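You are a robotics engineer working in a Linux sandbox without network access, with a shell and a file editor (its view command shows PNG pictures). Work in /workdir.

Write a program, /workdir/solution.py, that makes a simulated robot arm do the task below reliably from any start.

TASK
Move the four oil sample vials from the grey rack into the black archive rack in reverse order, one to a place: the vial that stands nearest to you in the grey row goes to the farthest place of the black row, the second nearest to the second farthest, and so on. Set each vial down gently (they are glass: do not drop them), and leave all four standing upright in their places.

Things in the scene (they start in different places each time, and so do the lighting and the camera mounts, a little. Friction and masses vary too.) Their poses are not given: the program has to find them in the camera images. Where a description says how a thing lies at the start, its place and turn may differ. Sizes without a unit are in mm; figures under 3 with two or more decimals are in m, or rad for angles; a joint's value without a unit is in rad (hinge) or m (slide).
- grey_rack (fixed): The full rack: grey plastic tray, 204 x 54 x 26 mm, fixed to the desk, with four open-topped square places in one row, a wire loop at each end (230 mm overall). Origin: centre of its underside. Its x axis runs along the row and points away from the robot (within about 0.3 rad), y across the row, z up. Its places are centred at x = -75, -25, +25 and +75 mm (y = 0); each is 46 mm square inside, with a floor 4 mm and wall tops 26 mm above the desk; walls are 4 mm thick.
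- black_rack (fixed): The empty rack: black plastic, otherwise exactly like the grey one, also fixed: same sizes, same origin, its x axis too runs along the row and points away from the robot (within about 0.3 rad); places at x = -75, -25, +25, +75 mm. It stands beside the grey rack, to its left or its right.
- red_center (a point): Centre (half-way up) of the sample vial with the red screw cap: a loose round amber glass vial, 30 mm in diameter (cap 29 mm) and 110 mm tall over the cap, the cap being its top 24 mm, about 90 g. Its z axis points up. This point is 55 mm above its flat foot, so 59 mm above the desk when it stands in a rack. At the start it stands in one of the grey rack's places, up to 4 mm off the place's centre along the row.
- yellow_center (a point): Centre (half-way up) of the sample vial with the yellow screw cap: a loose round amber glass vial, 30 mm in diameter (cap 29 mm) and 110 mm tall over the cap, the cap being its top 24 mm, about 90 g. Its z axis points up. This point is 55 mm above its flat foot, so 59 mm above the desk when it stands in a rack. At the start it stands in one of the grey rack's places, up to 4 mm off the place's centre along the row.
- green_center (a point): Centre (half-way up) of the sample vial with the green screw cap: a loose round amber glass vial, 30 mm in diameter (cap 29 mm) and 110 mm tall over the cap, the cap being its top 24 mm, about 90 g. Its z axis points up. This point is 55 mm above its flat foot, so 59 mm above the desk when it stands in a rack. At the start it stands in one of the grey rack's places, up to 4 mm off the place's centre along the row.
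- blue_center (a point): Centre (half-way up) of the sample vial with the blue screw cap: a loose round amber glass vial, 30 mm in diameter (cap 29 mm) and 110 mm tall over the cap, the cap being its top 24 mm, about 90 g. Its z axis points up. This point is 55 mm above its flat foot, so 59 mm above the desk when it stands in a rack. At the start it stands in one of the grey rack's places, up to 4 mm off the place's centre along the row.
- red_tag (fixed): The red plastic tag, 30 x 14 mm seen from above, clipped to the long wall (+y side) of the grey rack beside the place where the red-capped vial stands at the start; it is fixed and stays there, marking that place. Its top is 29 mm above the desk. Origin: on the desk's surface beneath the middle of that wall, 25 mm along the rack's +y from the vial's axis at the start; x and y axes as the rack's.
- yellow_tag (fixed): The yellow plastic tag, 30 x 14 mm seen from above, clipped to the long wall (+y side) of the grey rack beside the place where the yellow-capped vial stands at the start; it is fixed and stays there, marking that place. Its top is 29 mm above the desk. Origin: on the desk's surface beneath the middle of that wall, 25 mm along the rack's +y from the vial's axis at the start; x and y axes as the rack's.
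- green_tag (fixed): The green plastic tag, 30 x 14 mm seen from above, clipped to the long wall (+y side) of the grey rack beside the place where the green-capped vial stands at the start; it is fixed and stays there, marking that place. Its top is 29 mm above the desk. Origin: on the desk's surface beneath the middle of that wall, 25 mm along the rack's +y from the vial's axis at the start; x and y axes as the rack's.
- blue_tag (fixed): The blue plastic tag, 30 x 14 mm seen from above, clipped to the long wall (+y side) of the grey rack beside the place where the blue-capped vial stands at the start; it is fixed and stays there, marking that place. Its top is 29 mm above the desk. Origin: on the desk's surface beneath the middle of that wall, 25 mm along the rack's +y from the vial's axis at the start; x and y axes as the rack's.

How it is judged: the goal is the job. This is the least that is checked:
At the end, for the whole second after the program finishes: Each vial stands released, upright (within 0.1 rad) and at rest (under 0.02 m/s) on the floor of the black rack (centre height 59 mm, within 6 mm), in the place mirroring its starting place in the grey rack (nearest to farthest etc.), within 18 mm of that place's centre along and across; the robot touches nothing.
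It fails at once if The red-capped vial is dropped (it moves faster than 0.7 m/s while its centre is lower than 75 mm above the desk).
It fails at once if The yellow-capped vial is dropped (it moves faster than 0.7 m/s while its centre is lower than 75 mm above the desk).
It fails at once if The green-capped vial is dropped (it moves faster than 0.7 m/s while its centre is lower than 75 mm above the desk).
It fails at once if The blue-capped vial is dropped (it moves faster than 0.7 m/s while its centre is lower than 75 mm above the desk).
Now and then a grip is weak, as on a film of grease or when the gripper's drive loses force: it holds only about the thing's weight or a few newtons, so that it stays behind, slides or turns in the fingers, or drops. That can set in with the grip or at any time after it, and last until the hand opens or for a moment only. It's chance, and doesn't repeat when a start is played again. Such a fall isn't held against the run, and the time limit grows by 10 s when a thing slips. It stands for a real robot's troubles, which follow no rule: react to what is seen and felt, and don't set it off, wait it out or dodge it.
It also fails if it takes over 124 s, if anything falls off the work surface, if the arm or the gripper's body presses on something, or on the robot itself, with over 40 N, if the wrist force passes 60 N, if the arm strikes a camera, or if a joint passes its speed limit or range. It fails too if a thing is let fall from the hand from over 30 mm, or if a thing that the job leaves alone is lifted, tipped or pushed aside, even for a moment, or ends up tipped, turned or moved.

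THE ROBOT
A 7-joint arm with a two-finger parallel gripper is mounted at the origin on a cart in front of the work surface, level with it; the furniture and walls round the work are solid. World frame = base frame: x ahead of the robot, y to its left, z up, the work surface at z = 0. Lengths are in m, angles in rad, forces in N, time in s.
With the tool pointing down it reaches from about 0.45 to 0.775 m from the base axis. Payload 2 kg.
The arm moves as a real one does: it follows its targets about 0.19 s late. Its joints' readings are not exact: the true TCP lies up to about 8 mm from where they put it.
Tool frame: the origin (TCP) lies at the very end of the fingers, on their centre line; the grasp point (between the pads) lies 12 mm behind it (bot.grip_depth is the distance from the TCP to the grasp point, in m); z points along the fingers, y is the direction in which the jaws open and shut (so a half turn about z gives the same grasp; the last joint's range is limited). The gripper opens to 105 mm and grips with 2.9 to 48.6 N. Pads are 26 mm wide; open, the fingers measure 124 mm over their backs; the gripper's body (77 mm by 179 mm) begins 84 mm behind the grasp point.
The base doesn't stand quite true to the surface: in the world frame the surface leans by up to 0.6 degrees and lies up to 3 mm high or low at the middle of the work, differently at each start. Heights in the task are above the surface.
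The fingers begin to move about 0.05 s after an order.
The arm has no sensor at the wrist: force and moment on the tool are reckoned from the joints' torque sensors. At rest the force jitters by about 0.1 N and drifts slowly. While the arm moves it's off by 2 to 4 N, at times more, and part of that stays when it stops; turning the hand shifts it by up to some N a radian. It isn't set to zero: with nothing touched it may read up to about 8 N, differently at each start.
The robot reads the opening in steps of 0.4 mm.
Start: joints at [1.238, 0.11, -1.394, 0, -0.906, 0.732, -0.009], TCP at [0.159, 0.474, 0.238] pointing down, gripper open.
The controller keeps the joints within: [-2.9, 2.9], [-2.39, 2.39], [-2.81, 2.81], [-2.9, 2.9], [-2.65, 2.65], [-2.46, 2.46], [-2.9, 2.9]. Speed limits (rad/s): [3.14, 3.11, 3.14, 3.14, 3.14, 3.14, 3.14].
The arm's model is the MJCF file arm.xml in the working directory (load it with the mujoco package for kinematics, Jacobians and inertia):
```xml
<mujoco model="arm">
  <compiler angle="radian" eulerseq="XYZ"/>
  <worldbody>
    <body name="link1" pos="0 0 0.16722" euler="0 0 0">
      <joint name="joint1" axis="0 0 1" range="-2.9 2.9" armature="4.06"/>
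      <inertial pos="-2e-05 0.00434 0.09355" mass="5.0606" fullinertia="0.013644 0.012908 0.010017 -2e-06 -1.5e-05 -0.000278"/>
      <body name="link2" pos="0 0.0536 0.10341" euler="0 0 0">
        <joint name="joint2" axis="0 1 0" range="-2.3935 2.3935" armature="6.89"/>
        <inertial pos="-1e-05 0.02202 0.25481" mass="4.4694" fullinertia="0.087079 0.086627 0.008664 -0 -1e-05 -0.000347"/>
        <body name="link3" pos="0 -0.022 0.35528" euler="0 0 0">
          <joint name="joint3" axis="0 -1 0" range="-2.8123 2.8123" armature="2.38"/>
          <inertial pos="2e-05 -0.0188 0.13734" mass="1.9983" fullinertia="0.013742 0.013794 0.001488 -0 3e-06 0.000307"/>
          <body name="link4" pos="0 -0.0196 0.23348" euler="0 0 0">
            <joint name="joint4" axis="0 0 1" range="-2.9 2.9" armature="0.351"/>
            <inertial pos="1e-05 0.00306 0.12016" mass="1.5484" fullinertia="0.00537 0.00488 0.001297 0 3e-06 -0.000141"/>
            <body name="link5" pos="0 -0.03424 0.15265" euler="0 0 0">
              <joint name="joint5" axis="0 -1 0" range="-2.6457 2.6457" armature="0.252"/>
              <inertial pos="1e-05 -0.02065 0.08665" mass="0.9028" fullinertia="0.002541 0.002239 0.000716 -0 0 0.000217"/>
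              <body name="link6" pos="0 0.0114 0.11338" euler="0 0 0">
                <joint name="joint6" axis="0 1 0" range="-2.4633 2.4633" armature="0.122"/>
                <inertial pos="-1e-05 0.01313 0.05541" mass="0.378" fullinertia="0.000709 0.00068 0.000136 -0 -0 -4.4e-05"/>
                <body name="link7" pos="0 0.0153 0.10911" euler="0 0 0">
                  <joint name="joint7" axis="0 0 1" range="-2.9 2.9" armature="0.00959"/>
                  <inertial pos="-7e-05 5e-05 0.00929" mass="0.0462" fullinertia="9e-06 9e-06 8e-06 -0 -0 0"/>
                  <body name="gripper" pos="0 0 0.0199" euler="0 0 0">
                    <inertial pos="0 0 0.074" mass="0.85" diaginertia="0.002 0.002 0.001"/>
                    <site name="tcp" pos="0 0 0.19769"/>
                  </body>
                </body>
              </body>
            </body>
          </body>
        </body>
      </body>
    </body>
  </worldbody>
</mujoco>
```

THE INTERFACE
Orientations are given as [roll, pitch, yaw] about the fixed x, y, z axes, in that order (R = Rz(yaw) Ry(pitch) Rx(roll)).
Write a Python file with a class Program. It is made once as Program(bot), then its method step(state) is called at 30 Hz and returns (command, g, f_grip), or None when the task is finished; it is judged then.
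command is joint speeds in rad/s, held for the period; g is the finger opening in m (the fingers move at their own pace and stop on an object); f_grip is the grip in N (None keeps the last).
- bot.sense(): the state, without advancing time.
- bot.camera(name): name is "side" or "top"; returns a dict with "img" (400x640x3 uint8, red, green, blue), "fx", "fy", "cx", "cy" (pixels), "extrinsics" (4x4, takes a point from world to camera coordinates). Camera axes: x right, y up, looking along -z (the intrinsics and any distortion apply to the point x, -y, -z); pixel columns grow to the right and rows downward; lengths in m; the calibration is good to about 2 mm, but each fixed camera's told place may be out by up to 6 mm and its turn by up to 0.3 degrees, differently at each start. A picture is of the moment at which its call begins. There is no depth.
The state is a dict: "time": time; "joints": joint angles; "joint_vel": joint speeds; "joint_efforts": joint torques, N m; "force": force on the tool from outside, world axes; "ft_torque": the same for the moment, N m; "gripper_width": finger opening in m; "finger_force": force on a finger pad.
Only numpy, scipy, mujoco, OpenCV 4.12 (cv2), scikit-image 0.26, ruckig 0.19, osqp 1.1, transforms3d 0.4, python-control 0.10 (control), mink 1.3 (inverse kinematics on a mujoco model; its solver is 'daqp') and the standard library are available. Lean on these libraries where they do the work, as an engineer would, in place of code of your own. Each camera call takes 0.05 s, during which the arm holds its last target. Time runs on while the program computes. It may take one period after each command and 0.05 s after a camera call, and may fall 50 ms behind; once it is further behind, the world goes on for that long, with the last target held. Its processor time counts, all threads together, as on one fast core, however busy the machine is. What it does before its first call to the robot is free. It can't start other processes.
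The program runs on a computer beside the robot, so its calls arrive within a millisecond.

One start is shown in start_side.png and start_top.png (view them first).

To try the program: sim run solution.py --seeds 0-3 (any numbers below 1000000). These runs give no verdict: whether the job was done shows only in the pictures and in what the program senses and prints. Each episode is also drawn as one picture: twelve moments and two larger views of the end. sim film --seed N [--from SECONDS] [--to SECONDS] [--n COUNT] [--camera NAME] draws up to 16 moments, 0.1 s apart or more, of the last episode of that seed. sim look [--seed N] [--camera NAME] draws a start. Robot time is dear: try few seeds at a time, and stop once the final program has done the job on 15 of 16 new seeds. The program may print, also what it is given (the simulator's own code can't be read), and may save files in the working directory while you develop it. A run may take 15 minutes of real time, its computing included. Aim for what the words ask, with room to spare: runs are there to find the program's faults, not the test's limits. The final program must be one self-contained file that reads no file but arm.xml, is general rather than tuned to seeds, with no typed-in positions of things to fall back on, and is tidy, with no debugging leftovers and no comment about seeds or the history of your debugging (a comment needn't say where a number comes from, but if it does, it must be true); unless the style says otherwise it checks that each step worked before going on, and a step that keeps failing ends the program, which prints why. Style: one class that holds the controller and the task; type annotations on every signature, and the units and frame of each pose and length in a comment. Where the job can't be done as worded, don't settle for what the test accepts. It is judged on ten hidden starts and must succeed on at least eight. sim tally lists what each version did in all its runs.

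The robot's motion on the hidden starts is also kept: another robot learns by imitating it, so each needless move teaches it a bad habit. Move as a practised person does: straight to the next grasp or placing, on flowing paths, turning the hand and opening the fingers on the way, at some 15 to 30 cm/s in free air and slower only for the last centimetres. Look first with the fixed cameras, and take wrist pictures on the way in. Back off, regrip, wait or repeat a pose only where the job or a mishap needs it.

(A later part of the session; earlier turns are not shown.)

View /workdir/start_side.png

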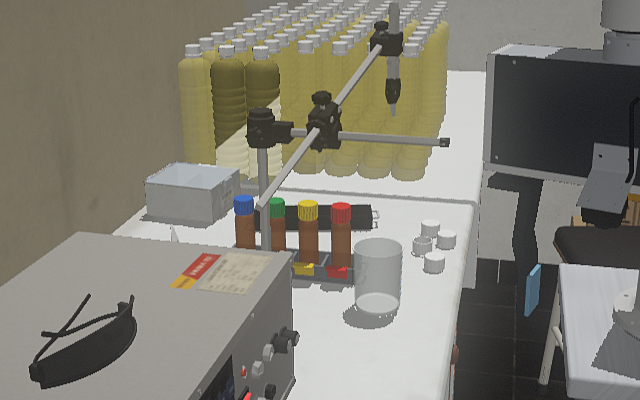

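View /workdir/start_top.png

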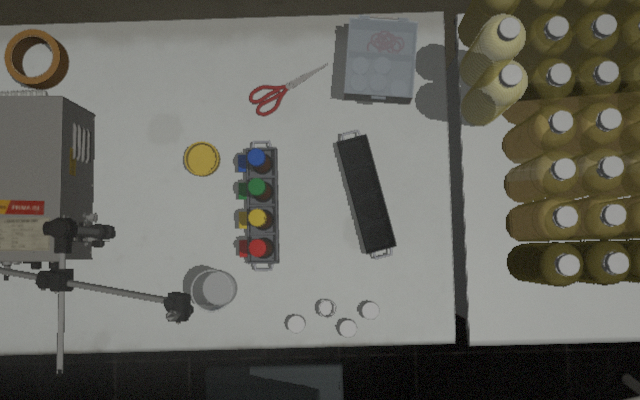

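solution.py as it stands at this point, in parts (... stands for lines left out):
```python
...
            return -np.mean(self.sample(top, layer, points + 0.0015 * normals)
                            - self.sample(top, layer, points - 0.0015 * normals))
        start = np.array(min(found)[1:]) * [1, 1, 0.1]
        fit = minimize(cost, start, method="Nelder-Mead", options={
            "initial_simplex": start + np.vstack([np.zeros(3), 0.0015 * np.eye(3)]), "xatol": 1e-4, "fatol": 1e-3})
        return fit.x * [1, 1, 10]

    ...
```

```bash
cd /workdir; cat > solution.py <<'E'
"""Move four sample vials from the grey rack into the black rack, in reverse order.

Units are m, rad, N and s. Unless a comment says otherwise, positions are in the scene frame: the
world frame as the top camera sees it. The arm's frame differs from it by Program.offset, which is
measured on the way in.

pose:  [x, y, z, heading, tilt] of the hand: the grasp point, the bearing of the tool's -x side (the
       jaws close at right angles to it), and the hand's lean from upright towards that bearing.
vial:  2 x 3 array: the centre of the foot and the unit axis from foot to cap.
hold:  (reach, twist): how far up the vial's axis the grasp point is, and the vial's lean minus the
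       hand's tilt.
rack:  [x, y, yaw] of a rack's origin.
"""
from __future__ import annotations

from collections import Counter, deque
from itertools import product
from typing import Any, Callable, Generator, Sequence

import cv2
import mujoco
import numpy as np
from scipy.ndimage import map_coordinates
from scipy.optimize import minimize
from scipy.spatial.transform import Rotation

Array = np.ndarray
Picture = dict[str, Any]
Hold = tuple[float, float]
Action = Generator[None, None, None]  # yields once per control period
Attempt = Generator[None, None, bool]  # an action that returns whether it worked

RATE = 30.0  # Hz
UP = np.array([0.0, 0.0, 1.0])
RISE = np.array([0.0, 0.0, 1.0, 0.0, 0.0])  # one metre straight up, as a change of pose

# The things, m. Heights are above the desk; rack lengths are in the rack's frame.
RADIUS, LENGTH, CAP_LENGTH = 0.015, 0.110, 0.024
RACK_HALF = (0.102, 0.027)
RACK_FLOOR, RACK_TOP = 0.004, 0.026
PLACES = (-0.075, -0.025, 0.025, 0.075)
CAP_HEIGHT = RACK_FLOOR + LENGTH - CAP_LENGTH / 2

# Pixel labels and their hue ranges in degrees. IGNORED pixels are no evidence either way.
COLOURS = ("red", "yellow", "green", "blue")
GLASS, IGNORED = 5, 6
HUES = {1: (-12, 14), 2: (40, 70), 3: (105, 150), 4: (205, 232), GLASS: (16, 36)}

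# The wrist's motor housings, cylinders about their link's y axis (m, link frame): link, radius,
# (y, brighter side) of the edges of the silver bands, and a stretch of y with a dark flank.
HOUSINGS = (
    ("link5", 0.0341, ((0.0258, 1), (0.0426, -1), (0.0589, 1), (0.0696, -1)), (0.046, 0.098)),
    ("link6", 0.0270, ((-0.0612, 1), (-0.0527, -1), (-0.0401, 1), (-0.0184, -1)), (-0.090, -0.045)),
)
# The open fingers and the gripper's body as (centre, half size), m, tool axes about the grasp point.
HAND_BOXES = np.array([
    [(0.0, 0.034, -0.036), (0.013, 0.006, 0.048)],
    [(0.0, -0.034, -0.036), (0.013, 0.006, 0.048)],
    [(-0.018, 0.0, -0.135), (0.042, 0.090, 0.051)],
])

# Handling. Heights are of the grasp point, m.
PLAIN_HOLD = (0.066, 0.0)  # on the glass, just above the centre of mass
OPENING = 0.056  # m
GRIP_FORCE = 20.0  # N
HEADING = -0.25  # rad; keeps the ends of the gripper's body away from the lab stand and the bottles
HOVER = 0.154  # the fingertips clear the caps
HIGH = 0.23  # a held vial clears the caps
OVERPASS = 0.61  # control points of the arc over the lab stand
CARRY_LIFT = 0.044  # m; the foot clears the rack walls
LOOKOUT = np.array([0.34, -0.22, 0.21, -0.55, 0.0])  # pose that leaves the top camera a free view
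AISLE = (-0.41, 0.02)  # m; range of y that a tilted hand and the wrist may use
FAST, CARRY, NEAR, LOWER, CREEP = 0.28, 0.17, 0.13, 0.08, 0.018  # m/s
TURN_RATE = 0.9  # rad/s
BUMP, TOUCH = 7.0, 3.0  # N; sudden change of force that means contact, when travelling and creeping
MAX_TRIES = 5  # per vial


class Program:
    """Controller and task. The task is a generator that moves a lead pose, which step() follows."""

    def __init__(self, bot: Any) -> None:
        self.bot = bot
        self.model = mujoco.MjModel.from_xml_path("arm.xml")
        self.data = mujoco.MjData(self.model)
        self.model.site("tcp").pos[2] -= bot.grip_depth  # all kinematics refer to the grasp point
        self.model.site("tcp").sameframe[0] = 0
        self.hue_labels = np.zeros(256, np.uint8)
        for label, (low, high) in HUES.items():
            self.hue_labels[np.arange(round(low / 360 * 256), round(high / 360 * 256) + 1)] = label
        self.smoothing = np.hanning(12)[1:-1] / np.hanning(12).sum()  # rounds corners, ramps speeds

        self.state = bot.sense()
        self.target = np.array(self.state["joints"])  # rad; where the arm has been sent
        self.lead = self.joints_to_pose(self.target)  # pose, arm frame
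        self.trail = deque([self.lead] * len(self.smoothing), maxlen=len(self.smoothing))
        self.forces = deque([np.array(self.state["force"])], maxlen=9)  # N, world axes
        self.offset = np.zeros(5)  # pose in the arm frame minus the same pose in the scene frame
        self.opening = self.state["gripper_width"]  # m

        self.vials: dict[str, Array] = {}  # by cap colour, nearest at the start first
        self.goals: dict[str, Array] = {}  # foot positions in the black rack
        self.racks: list[Array] = []  # grey, black
        self.pixel_shift = {"top": np.zeros(2), "side": np.zeros(2)}  # scene frame to each camera
        self.backdrop: dict[str, Array] = {}  # labels of the fixed surroundings, by camera
        self.script = self.run()

    def step(self, state: dict[str, Any]) -> tuple[Array, float, float] | None:
        self.state = state
        self.forces.append(np.array(state["force"]))
        try:
            next(self.script)
        except StopIteration:
            return None
        except RuntimeError as reason:
            print(f"Stopped: {reason}")
            return None
        self.trail.append(self.lead)
        joints = self.pose_to_joints(self.smoothing @ np.array(self.trail), self.target)
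        speeds = (joints - self.target) * RATE
        speeds /= max(1.0, np.abs(speeds).max() / 2.0)
        self.target = self.target + speeds / RATE
        return speeds, self.opening, GRIP_FORCE

    # ---------------------------------------------------------------- the task

    def run(self) -> Action:
        self.find_things()
        yield from self.enter()
        tries: Counter[str] = Counter()
        while True:
            waiting = [colour for colour in self.vials if not self.is_home(colour)]
            if waiting:
                colour = min(waiting, key=self.urgency)
                tries[colour] += 1
                if tries[colour] > MAX_TRIES:
                    raise RuntimeError(f"the {colour} vial is not in its place after {MAX_TRIES} tries")
                if not (yield from self.transfer(colour)):
                    yield from self.survey()
                continue
            yield from self.rise(HOVER)
            yield from self.wait(self.arrived, 1.0)
            if not self.all_seen_home():
                yield from self.survey()
            if all(map(self.is_home, self.vials)):
                print("All four vials stand in their places.")
                return

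    def is_home(self, colour: str) -> bool:
        foot, axis = self.vials[colour]
        return axis[2] > 0.99 and np.linalg.norm(foot - self.goals[colour]) < 0.016

    def urgency(self, colour: str) -> tuple[bool, bool]:
        """Sort key: fallen vials come first, vials whose place is taken by another come last."""
        gap = np.linalg.norm(self.vial_points(colour) - self.goals[colour] - 0.02 * UP, axis=1).min()
        return self.vials[colour][1, 2] > 0.99, gap < 0.03

    def enter(self) -> Action:
        """Arc over the lab stand to the first vial, and match the arm to the top camera."""
        start, end = self.hand(), self.plan_pick(next(iter(self.vials)))[0]
        end[2] = HOVER
        middle = np.mean(self.racks, axis=0)[:2] - (0.0, 0.02)
        out = np.r_[0.85 * start[:2] + 0.15 * middle, OVERPASS, 0.8 * start[3] + 0.2 * end[3], 0.0]
        arc = self.bezier(np.array([start, out, np.r_[middle, OVERPASS, end[3:]], end + 0.04 * RISE]), 60)
        self.opening = OPENING
        if not (yield from self.move(arc, FAST, lambda: self.bumped(2 * BUMP))):
            raise RuntimeError("the arm met something on its way to the racks")
        yield from self.move(end, NEAR)
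        for _ in range(5):
            joints = self.bot.sense()["joints"]
            shift = self.wrist_shift(self.look("top"), joints)
            if shift is not None:
                self.offset[:3] = -shift
                return
            yield from self.wait(lambda: False, 0.2)
        raise RuntimeError("the top camera does not see the wrist")

    def transfer(self, colour: str) -> Attempt:
        """Pick a vial and stand it somewhere; False if the scene has to be looked at afresh."""
        grasp, hold, spot, heading = self.plan_pick(colour)
        if not (yield from self.pick(colour, grasp)):
            return False
        width = self.state["gripper_width"]
        carried = yield from self.carry(colour, spot, heading, hold, width)
        if not carried:
            print(f"The {colour} vial is slipping or has caught on something.")
            yield from self.wait(self.arrived, 0.3)
        if not self.holding():
            print(f"The {colour} vial has left the hand.")
            return False
        plain = hold == PLAIN_HOLD
        hold = self.see_hold(colour, hold)
        if not carried:
            if not plain or self.hand()[2] > HOVER:
                yield from self.carry(colour, spot, heading, hold, None)
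            else:
                spot, heading = self.footing(self.held_vial(hold)[0], colour), self.hand()[3]
        return (yield from self.set_down(colour, spot, heading, hold)) and plain

    def pick(self, colour: str, grasp: Array) -> Attempt:
        """Go to the grasp pose and close; False if the scene or the grip is not as expected."""
        self.opening = OPENING
        upright = self.vials[colour][1, 2] > 0.99
        if np.linalg.norm((self.lead - self.offset - grasp)[:2]) > 0.015:
            height = HOVER if upright else HIGH
            yield from self.rise(height)
            if not (yield from self.move(np.r_[grasp[:2], height, grasp[3:]], FAST, self.bumped)):
                return False
        if upright:
            if not (yield from self.move(grasp, NEAR, self.bumped)):
                print(f"The fingers met something on their way to the {colour} vial.")
                return False
            yield from self.wait(lambda: self.arrived(0.014) or self.bumped(), 1.0)
            if self.bumped():
                self.halt()
                return False
            if self.sees_stray_vial(self.look("side")):
                print("A vial is not where it should be.")
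                return False
        else:  # the fingertips may reach the desk or a rack first
            if (yield from self.move(grasp + 0.03 * RISE, LOWER, self.bumped)):
                yield from self.move(grasp - 0.004 * RISE, CREEP, self.touched)
        yield from self.wait(self.arrived, 1.0)
        self.lead = self.lead + 0.002 * RISE  # so that the grip does not press the vial down
        self.opening = 0.0
        yield from self.wait(lambda: self.state["gripper_width"] < 2 * RADIUS + 0.0003, 1.0)
        yield
        if not self.holding():
            print(f"The fingers did not close on the {colour} vial.")
        return self.holding()

    def carry(self, colour: str, spot: Array, heading: float, hold: Hold, width: float | None) -> Attempt:
        """Bring the vial upright over a spot; stop if the grip leaves the given width (m) or fails."""
        def trouble() -> bool:
            if width is None:
                return self.bumped() or not self.holding()
            return (abs(self.state["gripper_width"] - width) > 0.0006 or self.state["finger_force"] < 1.5
                    or np.linalg.norm(self.force_change()[:2]) > BUMP)

        start = self.lead - self.offset
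        end = self.standing_pose(spot, heading, hold) + CARRY_LIFT * RISE
        path = None
        if hold == PLAIN_HOLD and self.vials[colour][1, 2] > 0.99:
            path = self.low_path(np.r_[start[:2], end[2], start[3:]], end, colour)
        if path is None:
            path = np.array([np.r_[start[:2], HIGH, start[3:]], np.r_[end[:2], HIGH, end[3:]], end])
        return ((yield from self.move(path[0], NEAR, trouble))
                and (yield from self.move(path, CARRY, trouble))
                and (yield from self.move(end - 0.008 * RISE, LOWER, trouble)))

    def set_down(self, colour: str, spot: Array, heading: float, hold: Hold) -> Attempt:
        """Lower the vial onto a spot until it is felt to stand, and let go."""
        for retry in range(3):
            pose = self.standing_pose(spot, heading, hold)
            if abs(hold[1] + self.lead[4]) > 0.05 or np.linalg.norm((self.lead - self.offset - pose)[:2]) > 0.003:
                height = pose[2] + CARRY_LIFT if retry else max(pose[2] + 0.007, self.lead[2])
                yield from self.rise(height)
                yield from self.move(np.r_[pose[:2], height, pose[3:]], LOWER, self.bumped)
                yield from self.wait(self.arrived, 0.5)
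            if (yield from self.move(pose + 0.007 * RISE, LOWER, self.bumped)):
                # A vial slides up unfelt in a weak grip, so go a little lower than it needs.
                yield from self.move(pose - 0.012 * RISE, CREEP, self.touched)
            if not self.holding() or self.hand()[2] - pose[2] < 0.014:
                break
            hold = self.see_hold(colour, hold)  # an early touch: the vial has slid, or is on a wall
            if np.linalg.norm((self.held_vial(hold)[0] - spot)[:2]) < 0.006:
                break
        held = self.holding()
        self.opening = OPENING
        if not (yield from self.wait(lambda: self.state["gripper_width"] > 0.040, 1.5)):
            raise RuntimeError(f"the fingers do not let go of the {colour} vial")
        self.vials[colour] = np.array([spot, UP])
        return held

    def survey(self) -> Action:
        """Take the arm out of the top camera's way and find all the vials again."""
        tilted = abs(self.lead[4]) > 0.3
        if self.holding():
            self.opening = OPENING
        yield from self.rise(HIGH if tilted else HOVER + 0.01)
        self.opening = OPENING
        start = self.lead - self.offset
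        via = np.r_[np.mean(self.racks, axis=0)[0], LOOKOUT[1], start[2], LOOKOUT[3:]]
        yield from self.move(self.bezier(np.array([start, (start + via) / 2, via, LOOKOUT]), 24), FAST)
        yield from self.wait(lambda: self.arrived(0.02), 1.0)
        top, side = self.look("top"), self.look("side")
        caps = {colour: self.find_cap(top, colour, 0.2) for colour in self.vials}
        for colour, cap in caps.items():
            self.vials[colour] = np.array([cap + (RACK_FLOOR - CAP_HEIGHT) * UP, UP])
        for colour, cap in caps.items():
            self.vials[colour] = self.fit_vial(top, side, colour, cap)

    # ---------------------------------------------------------------- planning

    @staticmethod
    def standing_pose(spot: Array, heading: float, hold: Hold) -> Array:
        """The pose in which the held vial stands upright with its foot on a spot."""
        return np.r_[spot + hold[0] * UP, heading, -hold[1]]

    def held_vial(self, hold: Hold, pose: Array | None = None) -> Array:
        pose = self.hand() if pose is None else pose
        axis = self.direction(pose[3], pose[4] + hold[1])
        return np.array([pose[:3] - hold[0] * axis, axis])

    @staticmethod
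    def direction(bearing: float, lean: float) -> Array:
        return np.array([np.sin(lean) * np.cos(bearing), np.sin(lean) * np.sin(bearing), np.cos(lean)])

    @staticmethod
    def on_rack(rack: Array, x: Array | float, y: Array | float, z: Array | float) -> Array:
        """Points of a rack's frame, in the scene frame."""
        cos, sin = np.cos(rack[2]), np.sin(rack[2])
        return np.stack(np.broadcast_arrays(rack[0] + cos * x - sin * y, rack[1] + sin * x + cos * y, z), axis=-1)

    def rack_gap(self, point: Array) -> float:
        """Level distance (m) from a point to the nearer rack's outline; negative within it."""
        return min((np.abs(Rotation.from_euler("z", -rack[2]).apply(point - np.r_[rack[:2], 0.0])[:2])
                    - RACK_HALF).max() for rack in self.racks)

    def vial_points(self, except_for: str) -> Array:
        """Points along the axes of the other vials."""
        return np.vstack([foot + np.linspace(0.01, LENGTH - 0.01, 7)[:, None] * axis
                          for colour, (foot, axis) in self.vials.items() if colour != except_for])

    def hand_room(self, pose: Array, colour: str) -> float:
        """Gap (m) between the open hand, on its way straight down to a pose, and the other vials."""
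        points = self.vial_points(colour) - np.linspace(0.0, 0.1, 5)[:, None, None] * UP
        local = (points.reshape(-1, 1, 3) - pose[:3]) @ self.hand_axes(pose)
        outside = np.maximum(np.abs(local - HAND_BOXES[:, 0]) - HAND_BOXES[:, 1], 0.0)
        return np.linalg.norm(outside, axis=2).min() - RADIUS

    def wall_height(self, pose: Array) -> float:
        """How far (m) the rack walls would stop the open hand above a pose."""
        lines = [(x, y) for x in np.linspace(-0.1, 0.1, 41) for y in (-0.025, 0.025)]
        lines += [(x, y) for x in np.linspace(-0.1, 0.1, 5) for y in np.linspace(-0.02, 0.02, 9)]
        walls = np.vstack([self.on_rack(rack, *np.transpose(lines), RACK_TOP) for rack in self.racks])
        for lift in np.arange(0.0, 0.04, 0.004):
            local = (walls[:, None] - pose[:3] - lift * UP) @ self.hand_axes(pose)
            if not (np.abs(local - HAND_BOXES[:, 0]) < HAND_BOXES[:, 1] + 0.002).all(axis=2).any():
                return lift
        return 0.04

    def plan_pick(self, colour: str) -> tuple[Array, Hold, Array, float]:
        """The grasp pose, the hold it gives, and the spot and heading for setting the vial down."""
        foot, axis = self.vials[colour]
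        if axis[2] <= 0.99:
            return self.plan_rescue(colour)
        grey, black = (np.clip(HEADING, rack[2] - 0.25, rack[2] + 0.25) for rack in self.racks)
        nearer = min((0, 1), key=lambda i: np.linalg.norm(self.racks[i][:2] - foot[:2]))
        grasps = [self.standing_pose(foot, (grey, black)[nearer] + turn, PLAIN_HOLD)
                  for turn in (0.0, 0.25, -0.25, 0.5, -0.5, 0.9, -0.9, -1.5)]
        grasp = max(grasps, key=lambda pose: min(self.hand_room(pose, colour), 0.010))
        spot = self.goals[colour]
        if self.urgency(colour)[1]:  # its place is taken
            spot = max(self.desk_spots(), key=lambda p: np.linalg.norm(self.vial_points(colour) - p, axis=1).min())
        return grasp, PLAIN_HOLD, spot, black

    def desk_spots(self) -> list[Array]:
        """Bare places on the desk beside the racks."""
        spots = [self.on_rack(rack, x, y, 0.0)
                 for rack, x, y in product(self.racks, (-0.075, 0.0, 0.075), (-0.12, -0.065, 0.065, 0.12))]
        return [p for p in spots if self.rack_gap(p) > 0.03 and AISLE[0] + 0.09 < p[1] < AISLE[1] - 0.09]

    def plan_rescue(self, colour: str) -> tuple[Array, Hold, Array, float]:
        """Plan for a leaning or lying vial: grasp it across its axis and turn it upright.

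        If the hand cannot lean as far as the vial does, it ends up tilted the other way; the vial
        is then stood on the desk, to be picked again from above.
        """
        foot, axis = self.vials[colour]
        lean, bearing = np.arccos(axis[2]), np.arctan2(axis[1], axis[0])
        twists = [twist for twist in (0.0, 0.5, 0.8, 1.05, 1.3, 1.55) if -0.1 < lean - twist < 0.85]
        options = []
        for side, twist, reach in product((1, -1), twists, (0.090, 0.075, 0.060, 0.045)):
            heading = (bearing + (side < 0) * np.pi - HEADING + np.pi) % (2 * np.pi) + HEADING - np.pi
            grasp = np.r_[foot + reach * axis, heading, side * (lean - twist)]
            room, blocked = self.hand_room(grasp, colour), self.wall_height(grasp)
            if room > 0.003 and blocked < 0.02:
                cost = blocked - min(room, 0.015) + 0.01 * twist + 0.002 * abs(heading - HEADING) - 0.1 * reach
                options.append((cost, grasp, (reach, side * twist)))
        for _, grasp, hold in sorted(options, key=lambda option: option[0]):
            lifted = np.r_[grasp[:2], HIGH, grasp[3:]]
            joints = self.try_path(self.target, [np.r_[grasp[:2], HIGH, grasp[3:]], grasp, lifted])
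            if joints is None:
                continue
            if hold[1] == 0.0:
                ends = [(self.goals[colour], np.clip(HEADING, self.racks[1][2] - 0.25, self.racks[1][2] + 0.25))]
            else:  # the hand leans back towards the robot's base, more or less
                ends = [(spot, np.arctan2(spot[1], spot[0]) + turn + (hold[1] < 0) * np.sign(grasp[3]) * np.pi)
                        for turn in (0.0, 0.4, -0.4, 0.8, -0.8)
                        for spot in sorted(self.desk_spots(), key=lambda spot: -spot[0])]
            for spot, heading in ends:
                pose = self.standing_pose(spot, heading, hold)
                if (np.linalg.norm(self.vial_points(colour) - spot, axis=1).min() > 0.042
                        and self.hand_room(pose, colour) > 0.008
                        and self.try_path(joints, [np.r_[pose[:2], HIGH, pose[3:]], pose]) is not None):
                    return grasp, hold, spot, heading
        raise RuntimeError(f"the {colour} vial has fallen where the hand cannot safely stand it up")

    def try_path(self, joints: Array, poses: Sequence[Array]) -> Array | None:
        """The joints after passing through poses, or None if the arm would leave its limits or the aisle."""
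        previous = self.joints_to_pose(joints)
        for pose in poses:
            for between in np.linspace(previous, pose, 3 + int(5 * np.abs(pose - previous)[3:].max()))[1:]:
                joints = self.pose_to_joints(between, joints, 5)
                position, axes = self.forward(joints)
                parts = [position + axes @ (x, y, z) for x, y, z in product((-0.06, 0.024), (-0.09, 0.09), (-0.084, -0.186))]
                parts += [self.data.body(name).xpos + y * self.data.body(name).xmat[1::3]
                          for name, y in (("link5", 0.13), ("link5", -0.06), ("link6", 0.06), ("link6", -0.13))]
                low = np.array([part for part in parts if part[2] < 0.45])
                if (np.linalg.norm(position - between[:3]) > 0.003
                        or (np.abs(joints) > (2.7, 2.0, 2.3, 2.7, 2.1, 2.0, 2.8)).any() or low[:, 2].min() < 0.04
                        or abs(between[4]) > 0.1 and not AISLE[0] < low[:, 1].min() < low[:, 1].max() < AISLE[1]):
                    return None
            previous = pose
        return joints

    def low_path(self, start: Array, end: Array, colour: str) -> Array | None:
        """The easiest level curve on which vial and fingers pass between the other vials, if any."""
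        line = (end - start)[:2]
        arms = [share * np.linalg.norm(line) * self.direction(np.arctan2(line[1], line[0]) + turn, np.pi / 2)[:2]
                for turn in np.linspace(-1.4, 1.4, 11) for share in (0.33, 0.6)]
        curves = self.bezier(np.array([[start[:2], start[:2] + a, end[:2] - b, end[:2]] for a in arms for b in arms]), 20)
        poses = np.linspace(start, end, curves.shape[1])
        others = self.vial_points(colour)
        gaps = np.unique(others[others[:, 2] > RACK_TOP, :2], axis=0) - curves[:, :, None]
        cos, sin = np.cos(poses[:, 3:4]), np.sin(poses[:, 3:4])
        room = np.hypot(np.maximum(np.abs(gaps[..., 0] * cos + gaps[..., 1] * sin) - 0.016, 0.0),
                        np.maximum(np.abs(gaps[..., 1] * cos - gaps[..., 0] * sin) - 0.031, 0.0)) - RADIUS
        clear = (room >= np.minimum(np.minimum(room[0, 0], room[0, -1]) - 0.002, 0.016)).all(axis=(1, 2))
        if not clear.any():
            return None
        effort = (np.linalg.norm(np.diff(curves, 1, axis=1), axis=2).sum(axis=1)
                  + 2 * np.linalg.norm(np.diff(curves, 2, axis=1), axis=2).sum(axis=1))
        poses[:, :2] = curves[np.where(clear, effort, np.inf).argmin()]
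        return poses

    def footing(self, foot: Array, colour: str) -> Array:
        """The nearest spot where a vial can stand: a free place of a rack, or the desk."""
        spots = [self.on_rack(rack, x, 0.0, RACK_FLOOR) for rack in self.racks for x in PLACES]
        around = [np.r_[foot[:2] + step, 0.0] for step in product(np.linspace(-0.024, 0.024, 9), repeat=2)]
        spots += [spot for spot in around if self.rack_gap(spot) > RADIUS + 0.005]
        others = self.vial_points(colour)
        return min((spot for spot in spots if np.linalg.norm(others - spot, axis=1).min() > 0.04),
                   key=lambda spot: np.linalg.norm((spot - foot)[:2]))

    @staticmethod
    def bezier(controls: Array, count: int) -> Array:
        t = np.linspace(0.0, 1.0, count)[:, None]
        return np.hstack([(1 - t) ** 3, 3 * t * (1 - t) ** 2, 3 * t ** 2 * (1 - t), t ** 3]) @ controls

    # ---------------------------------------------------------------- motion and touch

    def move(self, poses: Array, speed: float, until: Callable[[], bool] = lambda: False) -> Attempt:
        """Run the lead through poses at a speed (m/s); halt and return False once until() holds."""
        path = np.vstack([self.lead, np.atleast_2d(poses) + self.offset])
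        legs = np.diff(path, axis=0)
        times = np.maximum(np.linalg.norm(legs[:, :3], axis=1) / speed, np.linalg.norm(legs[:, 3:], axis=1) / TURN_RATE)
        times = np.r_[0.0, np.cumsum(times + 1e-9)]
        for time in np.linspace(0.0, times[-1], int(np.ceil(times[-1] * RATE - 0.3)) + 1)[1:]:
            if until():
                self.halt()
                return False
            self.lead = np.array([np.interp(time, times, column) for column in path.T])
            yield
        return True

    def rise(self, height: float) -> Action:
        """Go straight up to a height (m), unless already above it."""
        if self.lead[2] < height:
            yield from self.move(self.lead - self.offset + (height - self.lead[2]) * RISE, 0.2)

    def halt(self) -> None:
        """Drop the rest of the path and hold the arm where it is."""
        self.lead = self.joints_to_pose(self.state["joints"], self.lead[3])
        self.trail.extend([self.lead] * len(self.smoothing))

    @staticmethod
    def wait(done: Callable[[], bool], seconds: float) -> Attempt:
        for _ in range(round(seconds * RATE)):
            if done():
                return True
            yield
        return done()

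    def arrived(self, within: float = 0.004) -> bool:
        return np.linalg.norm((self.hand() + self.offset - self.lead)[:3]) < within

    def force_change(self) -> Array:
        """The force (N, world axes) less its recent level, which takes out the reading's drift."""
        return self.forces[-1] - np.median(self.forces, axis=0)

    def bumped(self, limit: float = BUMP) -> bool:
        change = self.force_change()
        return np.hypot(np.linalg.norm(change[:2]), max(change[2], 0.0)) > limit

    def touched(self) -> bool:
        return self.force_change()[2] > TOUCH or self.bumped()

    def holding(self) -> bool:
        return self.opening == 0.0 and 0.026 < self.state["gripper_width"] < 0.040

    # ---------------------------------------------------------------- kinematics

    def forward(self, joints: Array) -> tuple[Array, Array]:
        """The grasp point and the tool's axes, arm frame."""
        self.data.qpos[:] = joints
        mujoco.mj_kinematics(self.model, self.data)
        return self.data.site_xpos[0].copy(), self.data.site_xmat[0].reshape(3, 3).copy()

    def joints_to_pose(self, joints: Array, near_heading: float = HEADING) -> Array:
        """The pose in the arm frame, with its heading within half a turn of near_heading."""
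        position, axes = self.forward(joints)
        heading = (np.arctan2(-axes[0, 1], axes[1, 1]) - near_heading + np.pi) % (2 * np.pi) + near_heading - np.pi
        return np.r_[position, heading, np.arctan2(axes[2, 0], -axes[2, 2])]

    def hand(self) -> Array:
        """The measured pose, scene frame."""
        return self.joints_to_pose(self.state["joints"], self.lead[3]) - self.offset

    @staticmethod
    def hand_axes(pose: Array) -> Array:
        return Rotation.from_euler("ZY", [pose[3], pose[4] + np.pi]).as_matrix()

    def pose_to_joints(self, pose: Array, joints: Array, rounds: int = 3) -> Array:
        """Joints near the given ones for a pose (arm frame); the spare freedom keeps the wrist high."""
        goal, jacobian, joints = self.hand_axes(pose), np.zeros((6, 7)), joints.copy()
        outward_tilt = pose[4] * np.cos(pose[3] - np.arctan2(pose[1], pose[0]))
        bend = np.interp(np.hypot(*pose[:2]), (0.48, 0.75), (0.45, 0.95)) + 0.8 * outward_tilt
        for _ in range(rounds):
            position, axes = self.forward(joints)
            mujoco.mj_comPos(self.model, self.data)
            mujoco.mj_jacSite(self.model, self.data, jacobian[:3], jacobian[3:], 0)
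            error = np.r_[pose[:3] - position, Rotation.from_matrix(goal @ axes.T).as_rotvec()]
            posture = np.zeros(7)
            posture[5] = 0.04 * (bend - joints[5])
            joints += posture + jacobian.T @ np.linalg.solve(jacobian @ jacobian.T + 1e-5 * np.eye(6),
                                                             error - jacobian @ posture)
        return joints

    # ---------------------------------------------------------------- vision

    def look(self, name: str) -> Picture:
        """A picture with its colour labels; what was there from the start is labelled IGNORED."""
        picture = dict(self.bot.camera(name))
        picture["cx"], picture["cy"] = self.pixel_shift[name] + (picture["cx"], picture["cy"])
        picture["eye"] = np.linalg.inv(picture["extrinsics"])[:3, 3]
        hue, saturation, value = cv2.split(cv2.cvtColor(cv2.GaussianBlur(picture["img"], (0, 0), 0.6), cv2.COLOR_RGB2HSV_FULL))
        labels = cv2.LUT(hue, self.hue_labels)
        labels[(saturation < 70) | (value < np.where(labels == GLASS, 28, 45))] = 0
        if name in self.backdrop:
            labels[(self.backdrop[name] >> labels) & 1 == 1] = IGNORED
        picture["labels"] = labels
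        return picture

    @staticmethod
    def project(picture: Picture, points: Array) -> Array:
        """Pixel (column, row) of scene points."""
        local = points @ picture["extrinsics"][:3, :3].T + picture["extrinsics"][:3, 3]
        return local[..., :2] / local[..., 2:] * (-picture["fx"], picture["fy"]) + (picture["cx"], picture["cy"])

    @staticmethod
    def unproject(picture: Picture, pixel: Sequence[float], height: float) -> Array:
        """The scene point at a height (m) that a pixel shows."""
        ray = picture["extrinsics"][:3, :3].T @ ((pixel[0] - picture["cx"]) / picture["fx"],
                                                 (picture["cy"] - pixel[1]) / picture["fy"], -1.0)
        return picture["eye"] + ray * (height - picture["eye"][2]) / ray[2]

    def edge_contrast(self, picture: Picture, points: Array, normals: Array) -> Array:
        """Mean step in log brightness across edge points (m), towards their normals."""
        if "log" not in picture:
            grey = cv2.cvtColor(picture["img"], cv2.COLOR_RGB2GRAY).astype(np.float32)
            picture["log"] = np.log(cv2.GaussianBlur(grey, (0, 0), 0.7) + 20.0)
        pixels = self.project(picture, np.array([points + 0.0012 * normals, points - 0.0012 * normals]))
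        outer, inner = map_coordinates(picture["log"], [pixels[..., 1], pixels[..., 0]], order=1, mode="nearest")
        return (outer - inner).mean(axis=-1)

    def find_things(self) -> None:
        """Find the vials and racks, and learn the backdrop and the side camera's error."""
        top, side = self.look("top"), self.look("side")
        caps = {colour: self.find_cap(top, colour, 0.6) for colour in COLOURS}
        order = sorted(caps, key=lambda colour: caps[colour][0])
        row = np.array([caps[colour] for colour in order])
        if np.abs(np.linalg.norm(np.diff(row, axis=0), axis=1) - 0.05).max() > 0.015:
            raise RuntimeError("the four caps do not stand in a row")
        along = row[-1] - row[0]
        self.racks = [np.r_[row.mean(axis=0)[:2], np.arctan2(along[1], along[0])],
                      self.find_black_rack(top, row.mean(axis=0))]
        for colour, place in zip(order, reversed(PLACES)):
            self.vials[colour] = np.array([np.r_[caps[colour][:2], RACK_FLOOR], UP])
            self.goals[colour] = self.on_rack(self.racks[1], place, 0.0, RACK_FLOOR)

        expected, margin = self.draw(side, self.vials), 16  # pixels
        left, upper, width, height = cv2.boundingRect(expected)
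        seen = cv2.copyMakeBorder(side["labels"], *[margin] * 4, cv2.BORDER_CONSTANT)
        seen = seen[upper:upper + height + 2 * margin, left:left + width + 2 * margin]
        expected = expected[upper:upper + height, left:left + width]
        overlap = sum(cv2.matchTemplate(np.float32(seen == label), np.float32(expected == label), cv2.TM_CCORR)
                      * (1 if label == GLASS else 2) for label in (1, 3, 4, GLASS))  # yellow matches the bottles
        self.pixel_shift["side"] = np.array(cv2.minMaxLoc(overlap)[3]) - margin
        side["cx"], side["cy"] = self.pixel_shift["side"] + (side["cx"], side["cy"])
        for name, picture in (("top", top), ("side", side)):
            fixed = picture["labels"] * (cv2.dilate(self.draw(picture, self.vials), np.ones((3, 3))) == 0)
            self.backdrop[name] = sum(cv2.dilate(np.uint8(fixed == label), np.ones((3, 3))) << label for label in HUES)

    def find_cap(self, top: Picture, colour: str, least_match: float) -> Array:
        """The middle of a cap, taken to be at the height of a standing vial's."""
        mask = np.float32(top["labels"] == 1 + COLOURS.index(colour))
        radius = RADIUS * top["fx"] / (top["eye"][2] - CAP_HEIGHT)  # pixels
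        distance = np.hypot(*np.mgrid[-15:16, -15:16])
        disc, ring = distance < radius, np.abs(distance - radius - 3) < 1.5
        match = cv2.filter2D(mask, -1, disc / disc.sum() - ring / ring.sum())
        _, best, _, peak = cv2.minMaxLoc(cv2.GaussianBlur(match, (0, 0), 1.0))
        if best < least_match:
            raise RuntimeError(f"the top camera does not see the {colour} cap")
        rows, columns = np.nonzero(mask)
        near = np.hypot(columns - peak[0], rows - peak[1]) < radius + 2
        return self.unproject(top, (columns[near].mean(), rows[near].mean()), CAP_HEIGHT)

    def find_black_rack(self, top: Picture, beside: Array) -> Array:
        """A dark rectangle of the rack's size beside a point, refined on its edges."""
        grey = cv2.GaussianBlur(top["img"].max(axis=2), (0, 0), 1.0)
        column, row = self.project(top, beside).astype(int)
        desk = np.percentile(grey[max(row - 90, 0):row + 90, max(column - 120, 0):column + 120], 60)
        found = []
        for share in (0.3, 0.4, 0.5, 0.6):
            dark = cv2.morphologyEx(np.uint8(grey < share * desk), cv2.MORPH_OPEN, np.ones((7, 7)))
            for contour in cv2.findContours(dark, cv2.RETR_EXTERNAL, cv2.CHAIN_APPROX_SIMPLE)[0]:
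                corners = np.array([self.unproject(top, p, RACK_TOP) for p in cv2.boxPoints(cv2.minAreaRect(contour))])
                sides = sorted(np.diff(corners[:3], axis=0), key=np.linalg.norm, reverse=True)
                misfit = np.abs(np.linalg.norm(sides, axis=1) - 2 * np.array(RACK_HALF)).sum()
                centre = corners.mean(axis=0)[:2]
                if misfit < 0.03 and 0.05 < np.linalg.norm(centre - beside[:2]) < 0.4:
                    found.append((misfit, *centre, np.arctan(sides[0][1] / sides[0][0])))
        if not found:
            raise RuntimeError("the top camera does not see the black rack")
        long, short = RACK_HALF
        x, y, out_x, out_y = np.transpose(
            [(u * long, sign * short, 0, sign) for sign in (-1, 1) for u in np.linspace(-0.95, 0.95, 40)]
            + [(sign * long, u * short, sign, 0) for sign in (-1, 1) for u in np.linspace(-0.9, 0.9, 20)])

        def cost(rack: Array) -> float:
            points = self.on_rack(rack, x, y, 0.0)
            normals = self.on_rack(rack * (0, 0, 1), out_x, out_y, 0.0)
            # The outline is the foot of a wall that faces the camera and the top of one that does not.
            points[:, 2] = RACK_TOP * (((top["eye"] - points) * normals).sum(axis=1) < 0)
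            return -self.edge_contrast(top, points, normals)

        start = np.array(min(found)[1:])
        simplex = start + np.vstack([np.zeros(3), np.diag([0.0015, 0.0015, 0.015])])
        return minimize(cost, start, method="Nelder-Mead", options={"initial_simplex": simplex, "xatol": 3e-4}).x

    def wrist_shift(self, top: Picture, joints: Array) -> Array | None:
        """Where the top camera sees the wrist minus where the joints put it (m, level), if it is seen."""
        self.forward(joints)
        bands, flanks = [], []
        for name, radius, edges, stretch in HOUSINGS:
            origin, axis = self.data.body(name).xpos, self.data.body(name).xmat[1::3]
            ahead = np.cross(axis, top["eye"] - origin)
            ahead /= np.linalg.norm(ahead)
            facing = np.cross(ahead, axis)
            bands += [(origin + y * axis + radius * (np.cos(angle) * facing + np.sin(angle) * ahead), side * axis)
                      for y, side in edges for angle in np.linspace(-0.1, 0.5, 4)]
            flanks += [(origin + y * axis + radius * ahead, ahead) for y in np.linspace(*stretch, 16)]
        shift = np.zeros(3)
        for edges, way in ((bands, axis), (flanks, ahead), (bands, axis)):
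            points, normals = np.array(edges).transpose(1, 0, 2)
            shifts = shift + np.linspace(-0.022, 0.022, 177)[:, None] * way * (1, 1, 0)
            contrast = self.edge_contrast(top, points + shifts[:, None], normals)
            if contrast.max() < 0.15:
                return None
            shift = shifts[contrast.argmax()]
        return shift

    def draw(self, picture: Picture, vials: dict[str, Array]) -> Array:
        """The labels that some vials would give in a picture."""
        canvas = np.zeros_like(picture["labels"])
        for colour in sorted(vials, key=lambda colour: -np.linalg.norm(vials[colour][0] - picture["eye"])):
            for outline, label in self.outlines(picture, colour, vials[colour]):
                cv2.fillConvexPoly(canvas, outline, label)
        return canvas

    def outlines(self, picture: Picture, colour: str, vial: Array) -> list[tuple[Array, int]]:
        """Pixel outlines and labels of a vial's glass and cap, the farther part first."""
        foot, axis = vial
        across = np.array([-axis[1], axis[0] + 1e-9, 0.0])
        across /= np.linalg.norm(across)
        third = np.array([-axis[2] * across[1], axis[2] * across[0], np.hypot(*axis[:2])])
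        angles = np.arange(12)[:, None] * np.pi / 6
        rim = foot + (RADIUS - 0.0005) * (np.cos(angles) * across + np.sin(angles) * third)
        rims = np.int32(self.project(picture, rim + np.multiply.outer((0.0, LENGTH - CAP_LENGTH, LENGTH), axis)[:, None]).round())
        parts = [(cv2.convexHull(rims[:2].reshape(-1, 2)), GLASS),
                 (cv2.convexHull(rims[1:].reshape(-1, 2)), 1 + COLOURS.index(colour))]
        return parts if axis @ (picture["eye"] - foot) > 0 else parts[::-1]

    def without_others(self, picture: Picture, colour: str) -> Picture:
        """The picture with the other vials labelled IGNORED."""
        others = cv2.dilate(self.draw(picture, {c: v for c, v in self.vials.items() if c != colour}), np.ones((5, 5)))
        explained = (others > 0) & (picture["labels"] != 1 + COLOURS.index(colour))
        return {**picture, "labels": np.where(explained, np.uint8(IGNORED), picture["labels"])}

    def agreement(self, picture: Picture, colour: str, vial: Array, miss_cost: float) -> float:
        """Pixels that bear out a supposed vial, less a cost for each one that does not."""
        parts = self.outlines(picture, colour, vial)
        left, upper, width, height = cv2.boundingRect(np.maximum(np.vstack([outline for outline, _ in parts]), 0))
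        seen = picture["labels"][upper:upper + height, left:left + width]
        if not seen.size:
            return 0.0
        drawn = np.zeros_like(seen)
        for outline, label in parts:
            cv2.fillConvexPoly(drawn, outline - np.int32((left, upper)), label)
        judged = (drawn > 0) & (seen != IGNORED)
        hits = np.count_nonzero(judged & (drawn == seen))
        return hits - miss_cost * (np.count_nonzero(judged) - hits)

    def see_hold(self, colour: str, hold: Hold) -> Hold:
        """The hold as the side camera shows it; unchanged unless the vial has clearly slid or turned."""
        self.state = self.bot.sense()
        pose, side = self.hand(), self.without_others(self.look("side"), colour)

        def score(guess: Hold) -> float:
            change = 500 * abs(guess[0] - hold[0]) + 100 * abs(guess[1] - hold[1])
            return self.agreement(side, colour, self.held_vial(guess, pose), 0.1) - change

        best = max(product(hold[0] + np.arange(-0.008, 0.06, 0.008), hold[1] + np.linspace(-0.6, 0.6, 7)), key=score)
        best = max(product(best[0] + np.linspace(-0.004, 0.004, 3), best[1] + np.linspace(-0.12, 0.12, 7)), key=score)
        return best if score(best) > score(hold) + 40 else hold

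    def fit_vial(self, top: Picture, side: Picture, colour: str, cap: Array) -> Array:
        """The resting pose that best explains both pictures, given the line of sight to the cap."""
        top, side = self.without_others(top, colour), self.without_others(side, colour)

        def resting(guess: Sequence[float]) -> Array:
            """The vial for [bearing, lean, shift of the cap in x and y], on the desk or over a rack."""
            axis, pixel = self.direction(*guess[:2]), self.project(top, cap + (*guess[2:], 0.0))
            arm = (LENGTH - CAP_LENGTH) / 2 * axis  # from the vial's centre to the cap's
            height = LENGTH / 2 * abs(axis[2]) + RADIUS * np.hypot(*axis[:2])
            if self.rack_gap(self.unproject(top, pixel, height + arm[2]) - arm) < 0.0:
                height = max(height + RACK_FLOOR, RACK_TOP + RADIUS)
            return np.array([self.unproject(top, pixel, height + arm[2]) - arm - LENGTH / 2 * axis, axis])

        def cost(guess: Sequence[float]) -> float:
            vial = resting(guess)
            return -self.agreement(top, colour, vial, 0.5) - self.agreement(side, colour, vial, 0.15)

        guesses = [(bearing, lean, 0.0, 0.0) for bearing in np.arange(24) * np.pi / 12 for lean in (0.25, 0.5, 0.8, 1.15, 1.57)]
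        start = np.array(min(guesses, key=cost))
        simplex = start + np.vstack([np.zeros(4), np.diag([0.15, 0.15, 0.003, 0.003])])
        fit = minimize(cost, start, method="Nelder-Mead", options={"initial_simplex": simplex, "maxfev": 120})
        vial = resting(fit.x)
        if vial[1, 2] > np.cos(0.2) or cost((0.0, 0.0, 0.0, 0.0)) < fit.fun + 40:
            return resting((0.0, 0.0, 0.0, 0.0))
        return vial

    def sees_stray_vial(self, side: Picture) -> bool:
        """Whether the side camera shows amber glass round the racks where no vial should be."""
        zone = np.zeros_like(side["labels"])
        corners = [self.on_rack(rack, x, y, z) for rack in self.racks
                   for x, y, z in product((-0.16, 0.16), (-0.08, 0.08), (0.0, LENGTH))]
        cv2.fillConvexPoly(zone, cv2.convexHull(np.int32(self.project(side, np.array(corners)))), 1)
        expected = cv2.dilate(self.draw(side, self.vials), np.ones((7, 7)))
        stray = np.uint8((side["labels"] == GLASS) & (zone > 0) & (expected == 0))
        return np.count_nonzero(cv2.morphologyEx(stray, cv2.MORPH_OPEN, np.ones((3, 3)))) > 70

    def all_seen_home(self) -> bool:
        """Whether one camera or the other shows each vial standing in its place."""
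        top, side = self.look("top"), self.look("side")

        def share(picture: Picture, colour: str, label: int) -> float:
            drawn = self.draw(picture, {colour: self.vials[colour]}) == label
            seen = picture["labels"][drawn]
            return np.mean((seen == label) | (seen == IGNORED) & (label != GLASS) & (picture is side))

        return not self.sees_stray_vial(side) and all(
            share(top, colour, label) > 0.4 or share(side, colour, label) > 0.25 and share(side, colour, GLASS) > 0.25
            for label, colour in enumerate(COLOURS, 1))
E
cat > t1.py <<'E'
from u import *
import solution as S, time
class B:
    grip_depth=.012
    def __init__(s,d): s.d=d
    def sense(s): return s.d['state']
    def camera(s,n): return s.d[n]
if __name__=='__main__':
  ims=[]
  for s in range(16):
    P=S.Program(B(L(s))); t=time.process_time(); P.find_things(); t=time.process_time()-t
    top,side=P.look('top'),P.look('side'); t1=time.process_time()
    caps={c:P.find_cap(top,c,.2) for c in P.vials}
    fits=[P.fit_vial(top,side,c,caps[c]) for c in P.vials]; t1=time.process_time()-t1
    print(s,P.racks[1],P.pixel_shift['side'],round(t,2),round(t1,2),[round(f[1,2],2).item() for f in fits],P.sees_stray_vial(side),P.all_seen_home(),P.lead[:3], [P.plan_pick(c)[0][3].round(2).item() for c in P.vials],P.racks[0][2].round(2))
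    pal=np.uint8([[0,0,0],[255,0,0],[255,255,0],[0,255,0],[0,0,255],[200,100,0],[90,90,90]])
    im=pal[side['labels']]; e=cv2.Canny(P.draw(side,P.vials)*40,20,30)>0; im[e]=255; ims.append(cv2.resize(im[120:280,200:440],None,fx=2,fy=2,interpolation=0))
  cv2.imwrite('z.png',np.vstack([np.hstack(ims[i*4:i*4+4]) for i in range(4)])[:,:,::-1])
E
OMP_NUM_THREADS=1 python t1.py
```

View /workdir/z.png

```text
0 [ 0.5824 -0.2537  0.1349] [3 3] 0.09 0.22 [1.0, 1.0, 1.0, 1.0] False True [0.159  0.4738 0.2499] [-0.25, -0.25, -0.25, -0.25] -0.29
1 [ 0.5809 -0.0939 -0.0579] [ 0 -2] 0.08 0.22 [1.0, 1.0, 1.0, 1.0] False True [0.159  0.4738 0.2499] [0.02, 0.02, 0.02, 0.02] 0.27
2 [ 0.5112 -0.2987 -0.2687] [-1  4] 0.09 0.23 [1.0, 1.0, 1.0, 1.0] False True [0.159  0.4738 0.2499] [-0.25, -0.25, -0.25, -0.25] -0.25
3 [ 0.5231 -0.1359 -0.2032] [ 0 -2] 0.08 0.21 [1.0, 1.0, 1.0, 1.0] False True [0.159  0.4738 0.2499] [-0.2, -0.2, -0.2, -0.2] 0.05
4 [ 0.5731 -0.2383 -0.202 ] [-4  0] 0.07 0.21 [1.0, 1.0, 1.0, 1.0] False True [0.159  0.4738 0.2499] [-0.25, -0.25, -0.25, -0.25] -0.26
5 [ 0.5492 -0.0948 -0.2765] [-1  0] 0.07 0.22 [1.0, 1.0, 1.0, 1.0] False True [0.159  0.4738 0.2499] [-0.25, -0.25, -0.25, -0.25] -0.13
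6 [ 0.543 -0.236 -0.099] [ 1 -2] 0.07 0.21 [1.0, 1.0, 1.0, 1.0] False True [0.159  0.4738 0.2499] [-0.25, -0.25, -0.25, -0.25] -0.07
7 [ 0.572  -0.0709  0.1948] [-1 -1] 0.07 0.21 [1.0, 1.0, 1.0, 1.0] False True [0.159  0.4738 0.2499] [-0.25, -0.25, -0.25, -0.25] -0.16
8 [ 0.5561 -0.2947 -0.0771] [ 2 -5] 0.08 0.22 [1.0, 1.0, 1.0, 1.0] False True [0.159  0.4738 0.2499] [-0.08, -0.08, -0.08, -0.08] 0.17
9 [ 0.5838 -0.0939  0.2473] [1 6] 0.08 0.23 [1.0, 1.0, 1.0, 1.0] False True [0.159  0.4738 0.2499] [-0.09, -0.09, -0.09, -0.09] 0.16
10 [ 0.5244 -0.2776  0.203 ] [-1  1] 0.08 0.25 [1.0, 1.0, 1.0, 1.0] False True [0.159  0.4738 0.2499] [-0.25, -0.25, -0.25, -0.25] -0.21
11 [ 0.5393 -0.3171 -0.2234] [-10  -1] 0.08 0.23 [1.0, 1.0, 1.0, 1.0] False True [0.159  0.4738 0.2499] [-0.25, -0.25, -0.25, -0.25] -0.28
12 [ 0.5833 -0.0313 -0.2339] [-2 -3] 0.09 0.25 [1.0, 1.0, 1.0, 1.0] False True [0.159  0.4738 0.2499] [-0.25, -0.25, -0.25, -0.25] -0.2
13 [ 0.5661 -0.0667 -0.2998] [ 4 -2] 0.1 0.23 [1.0, 1.0, 1.0, 1.0] False True [0.159  0.4738 0.2499] [-0.25, -0.25, -0.25, -0.25] -0.15
14 [ 0.5777 -0.0301  0.1339] [-3 -1] 0.09 0.24 [1.0, 1.0, 1.0, 1.0] False True [0.159  0.4738 0.2499] [-0.03, -0.03, -0.03, -0.03] 0.22
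15 [ 0.5705 -0.2835 -0.092 ] [2 2] 0.08 0.26 [1.0, 1.0, 1.0, 1.0] False True [0.159  0.4738 0.2499] [-0.25, -0.25, -0.25, -0.25] -0.27
```

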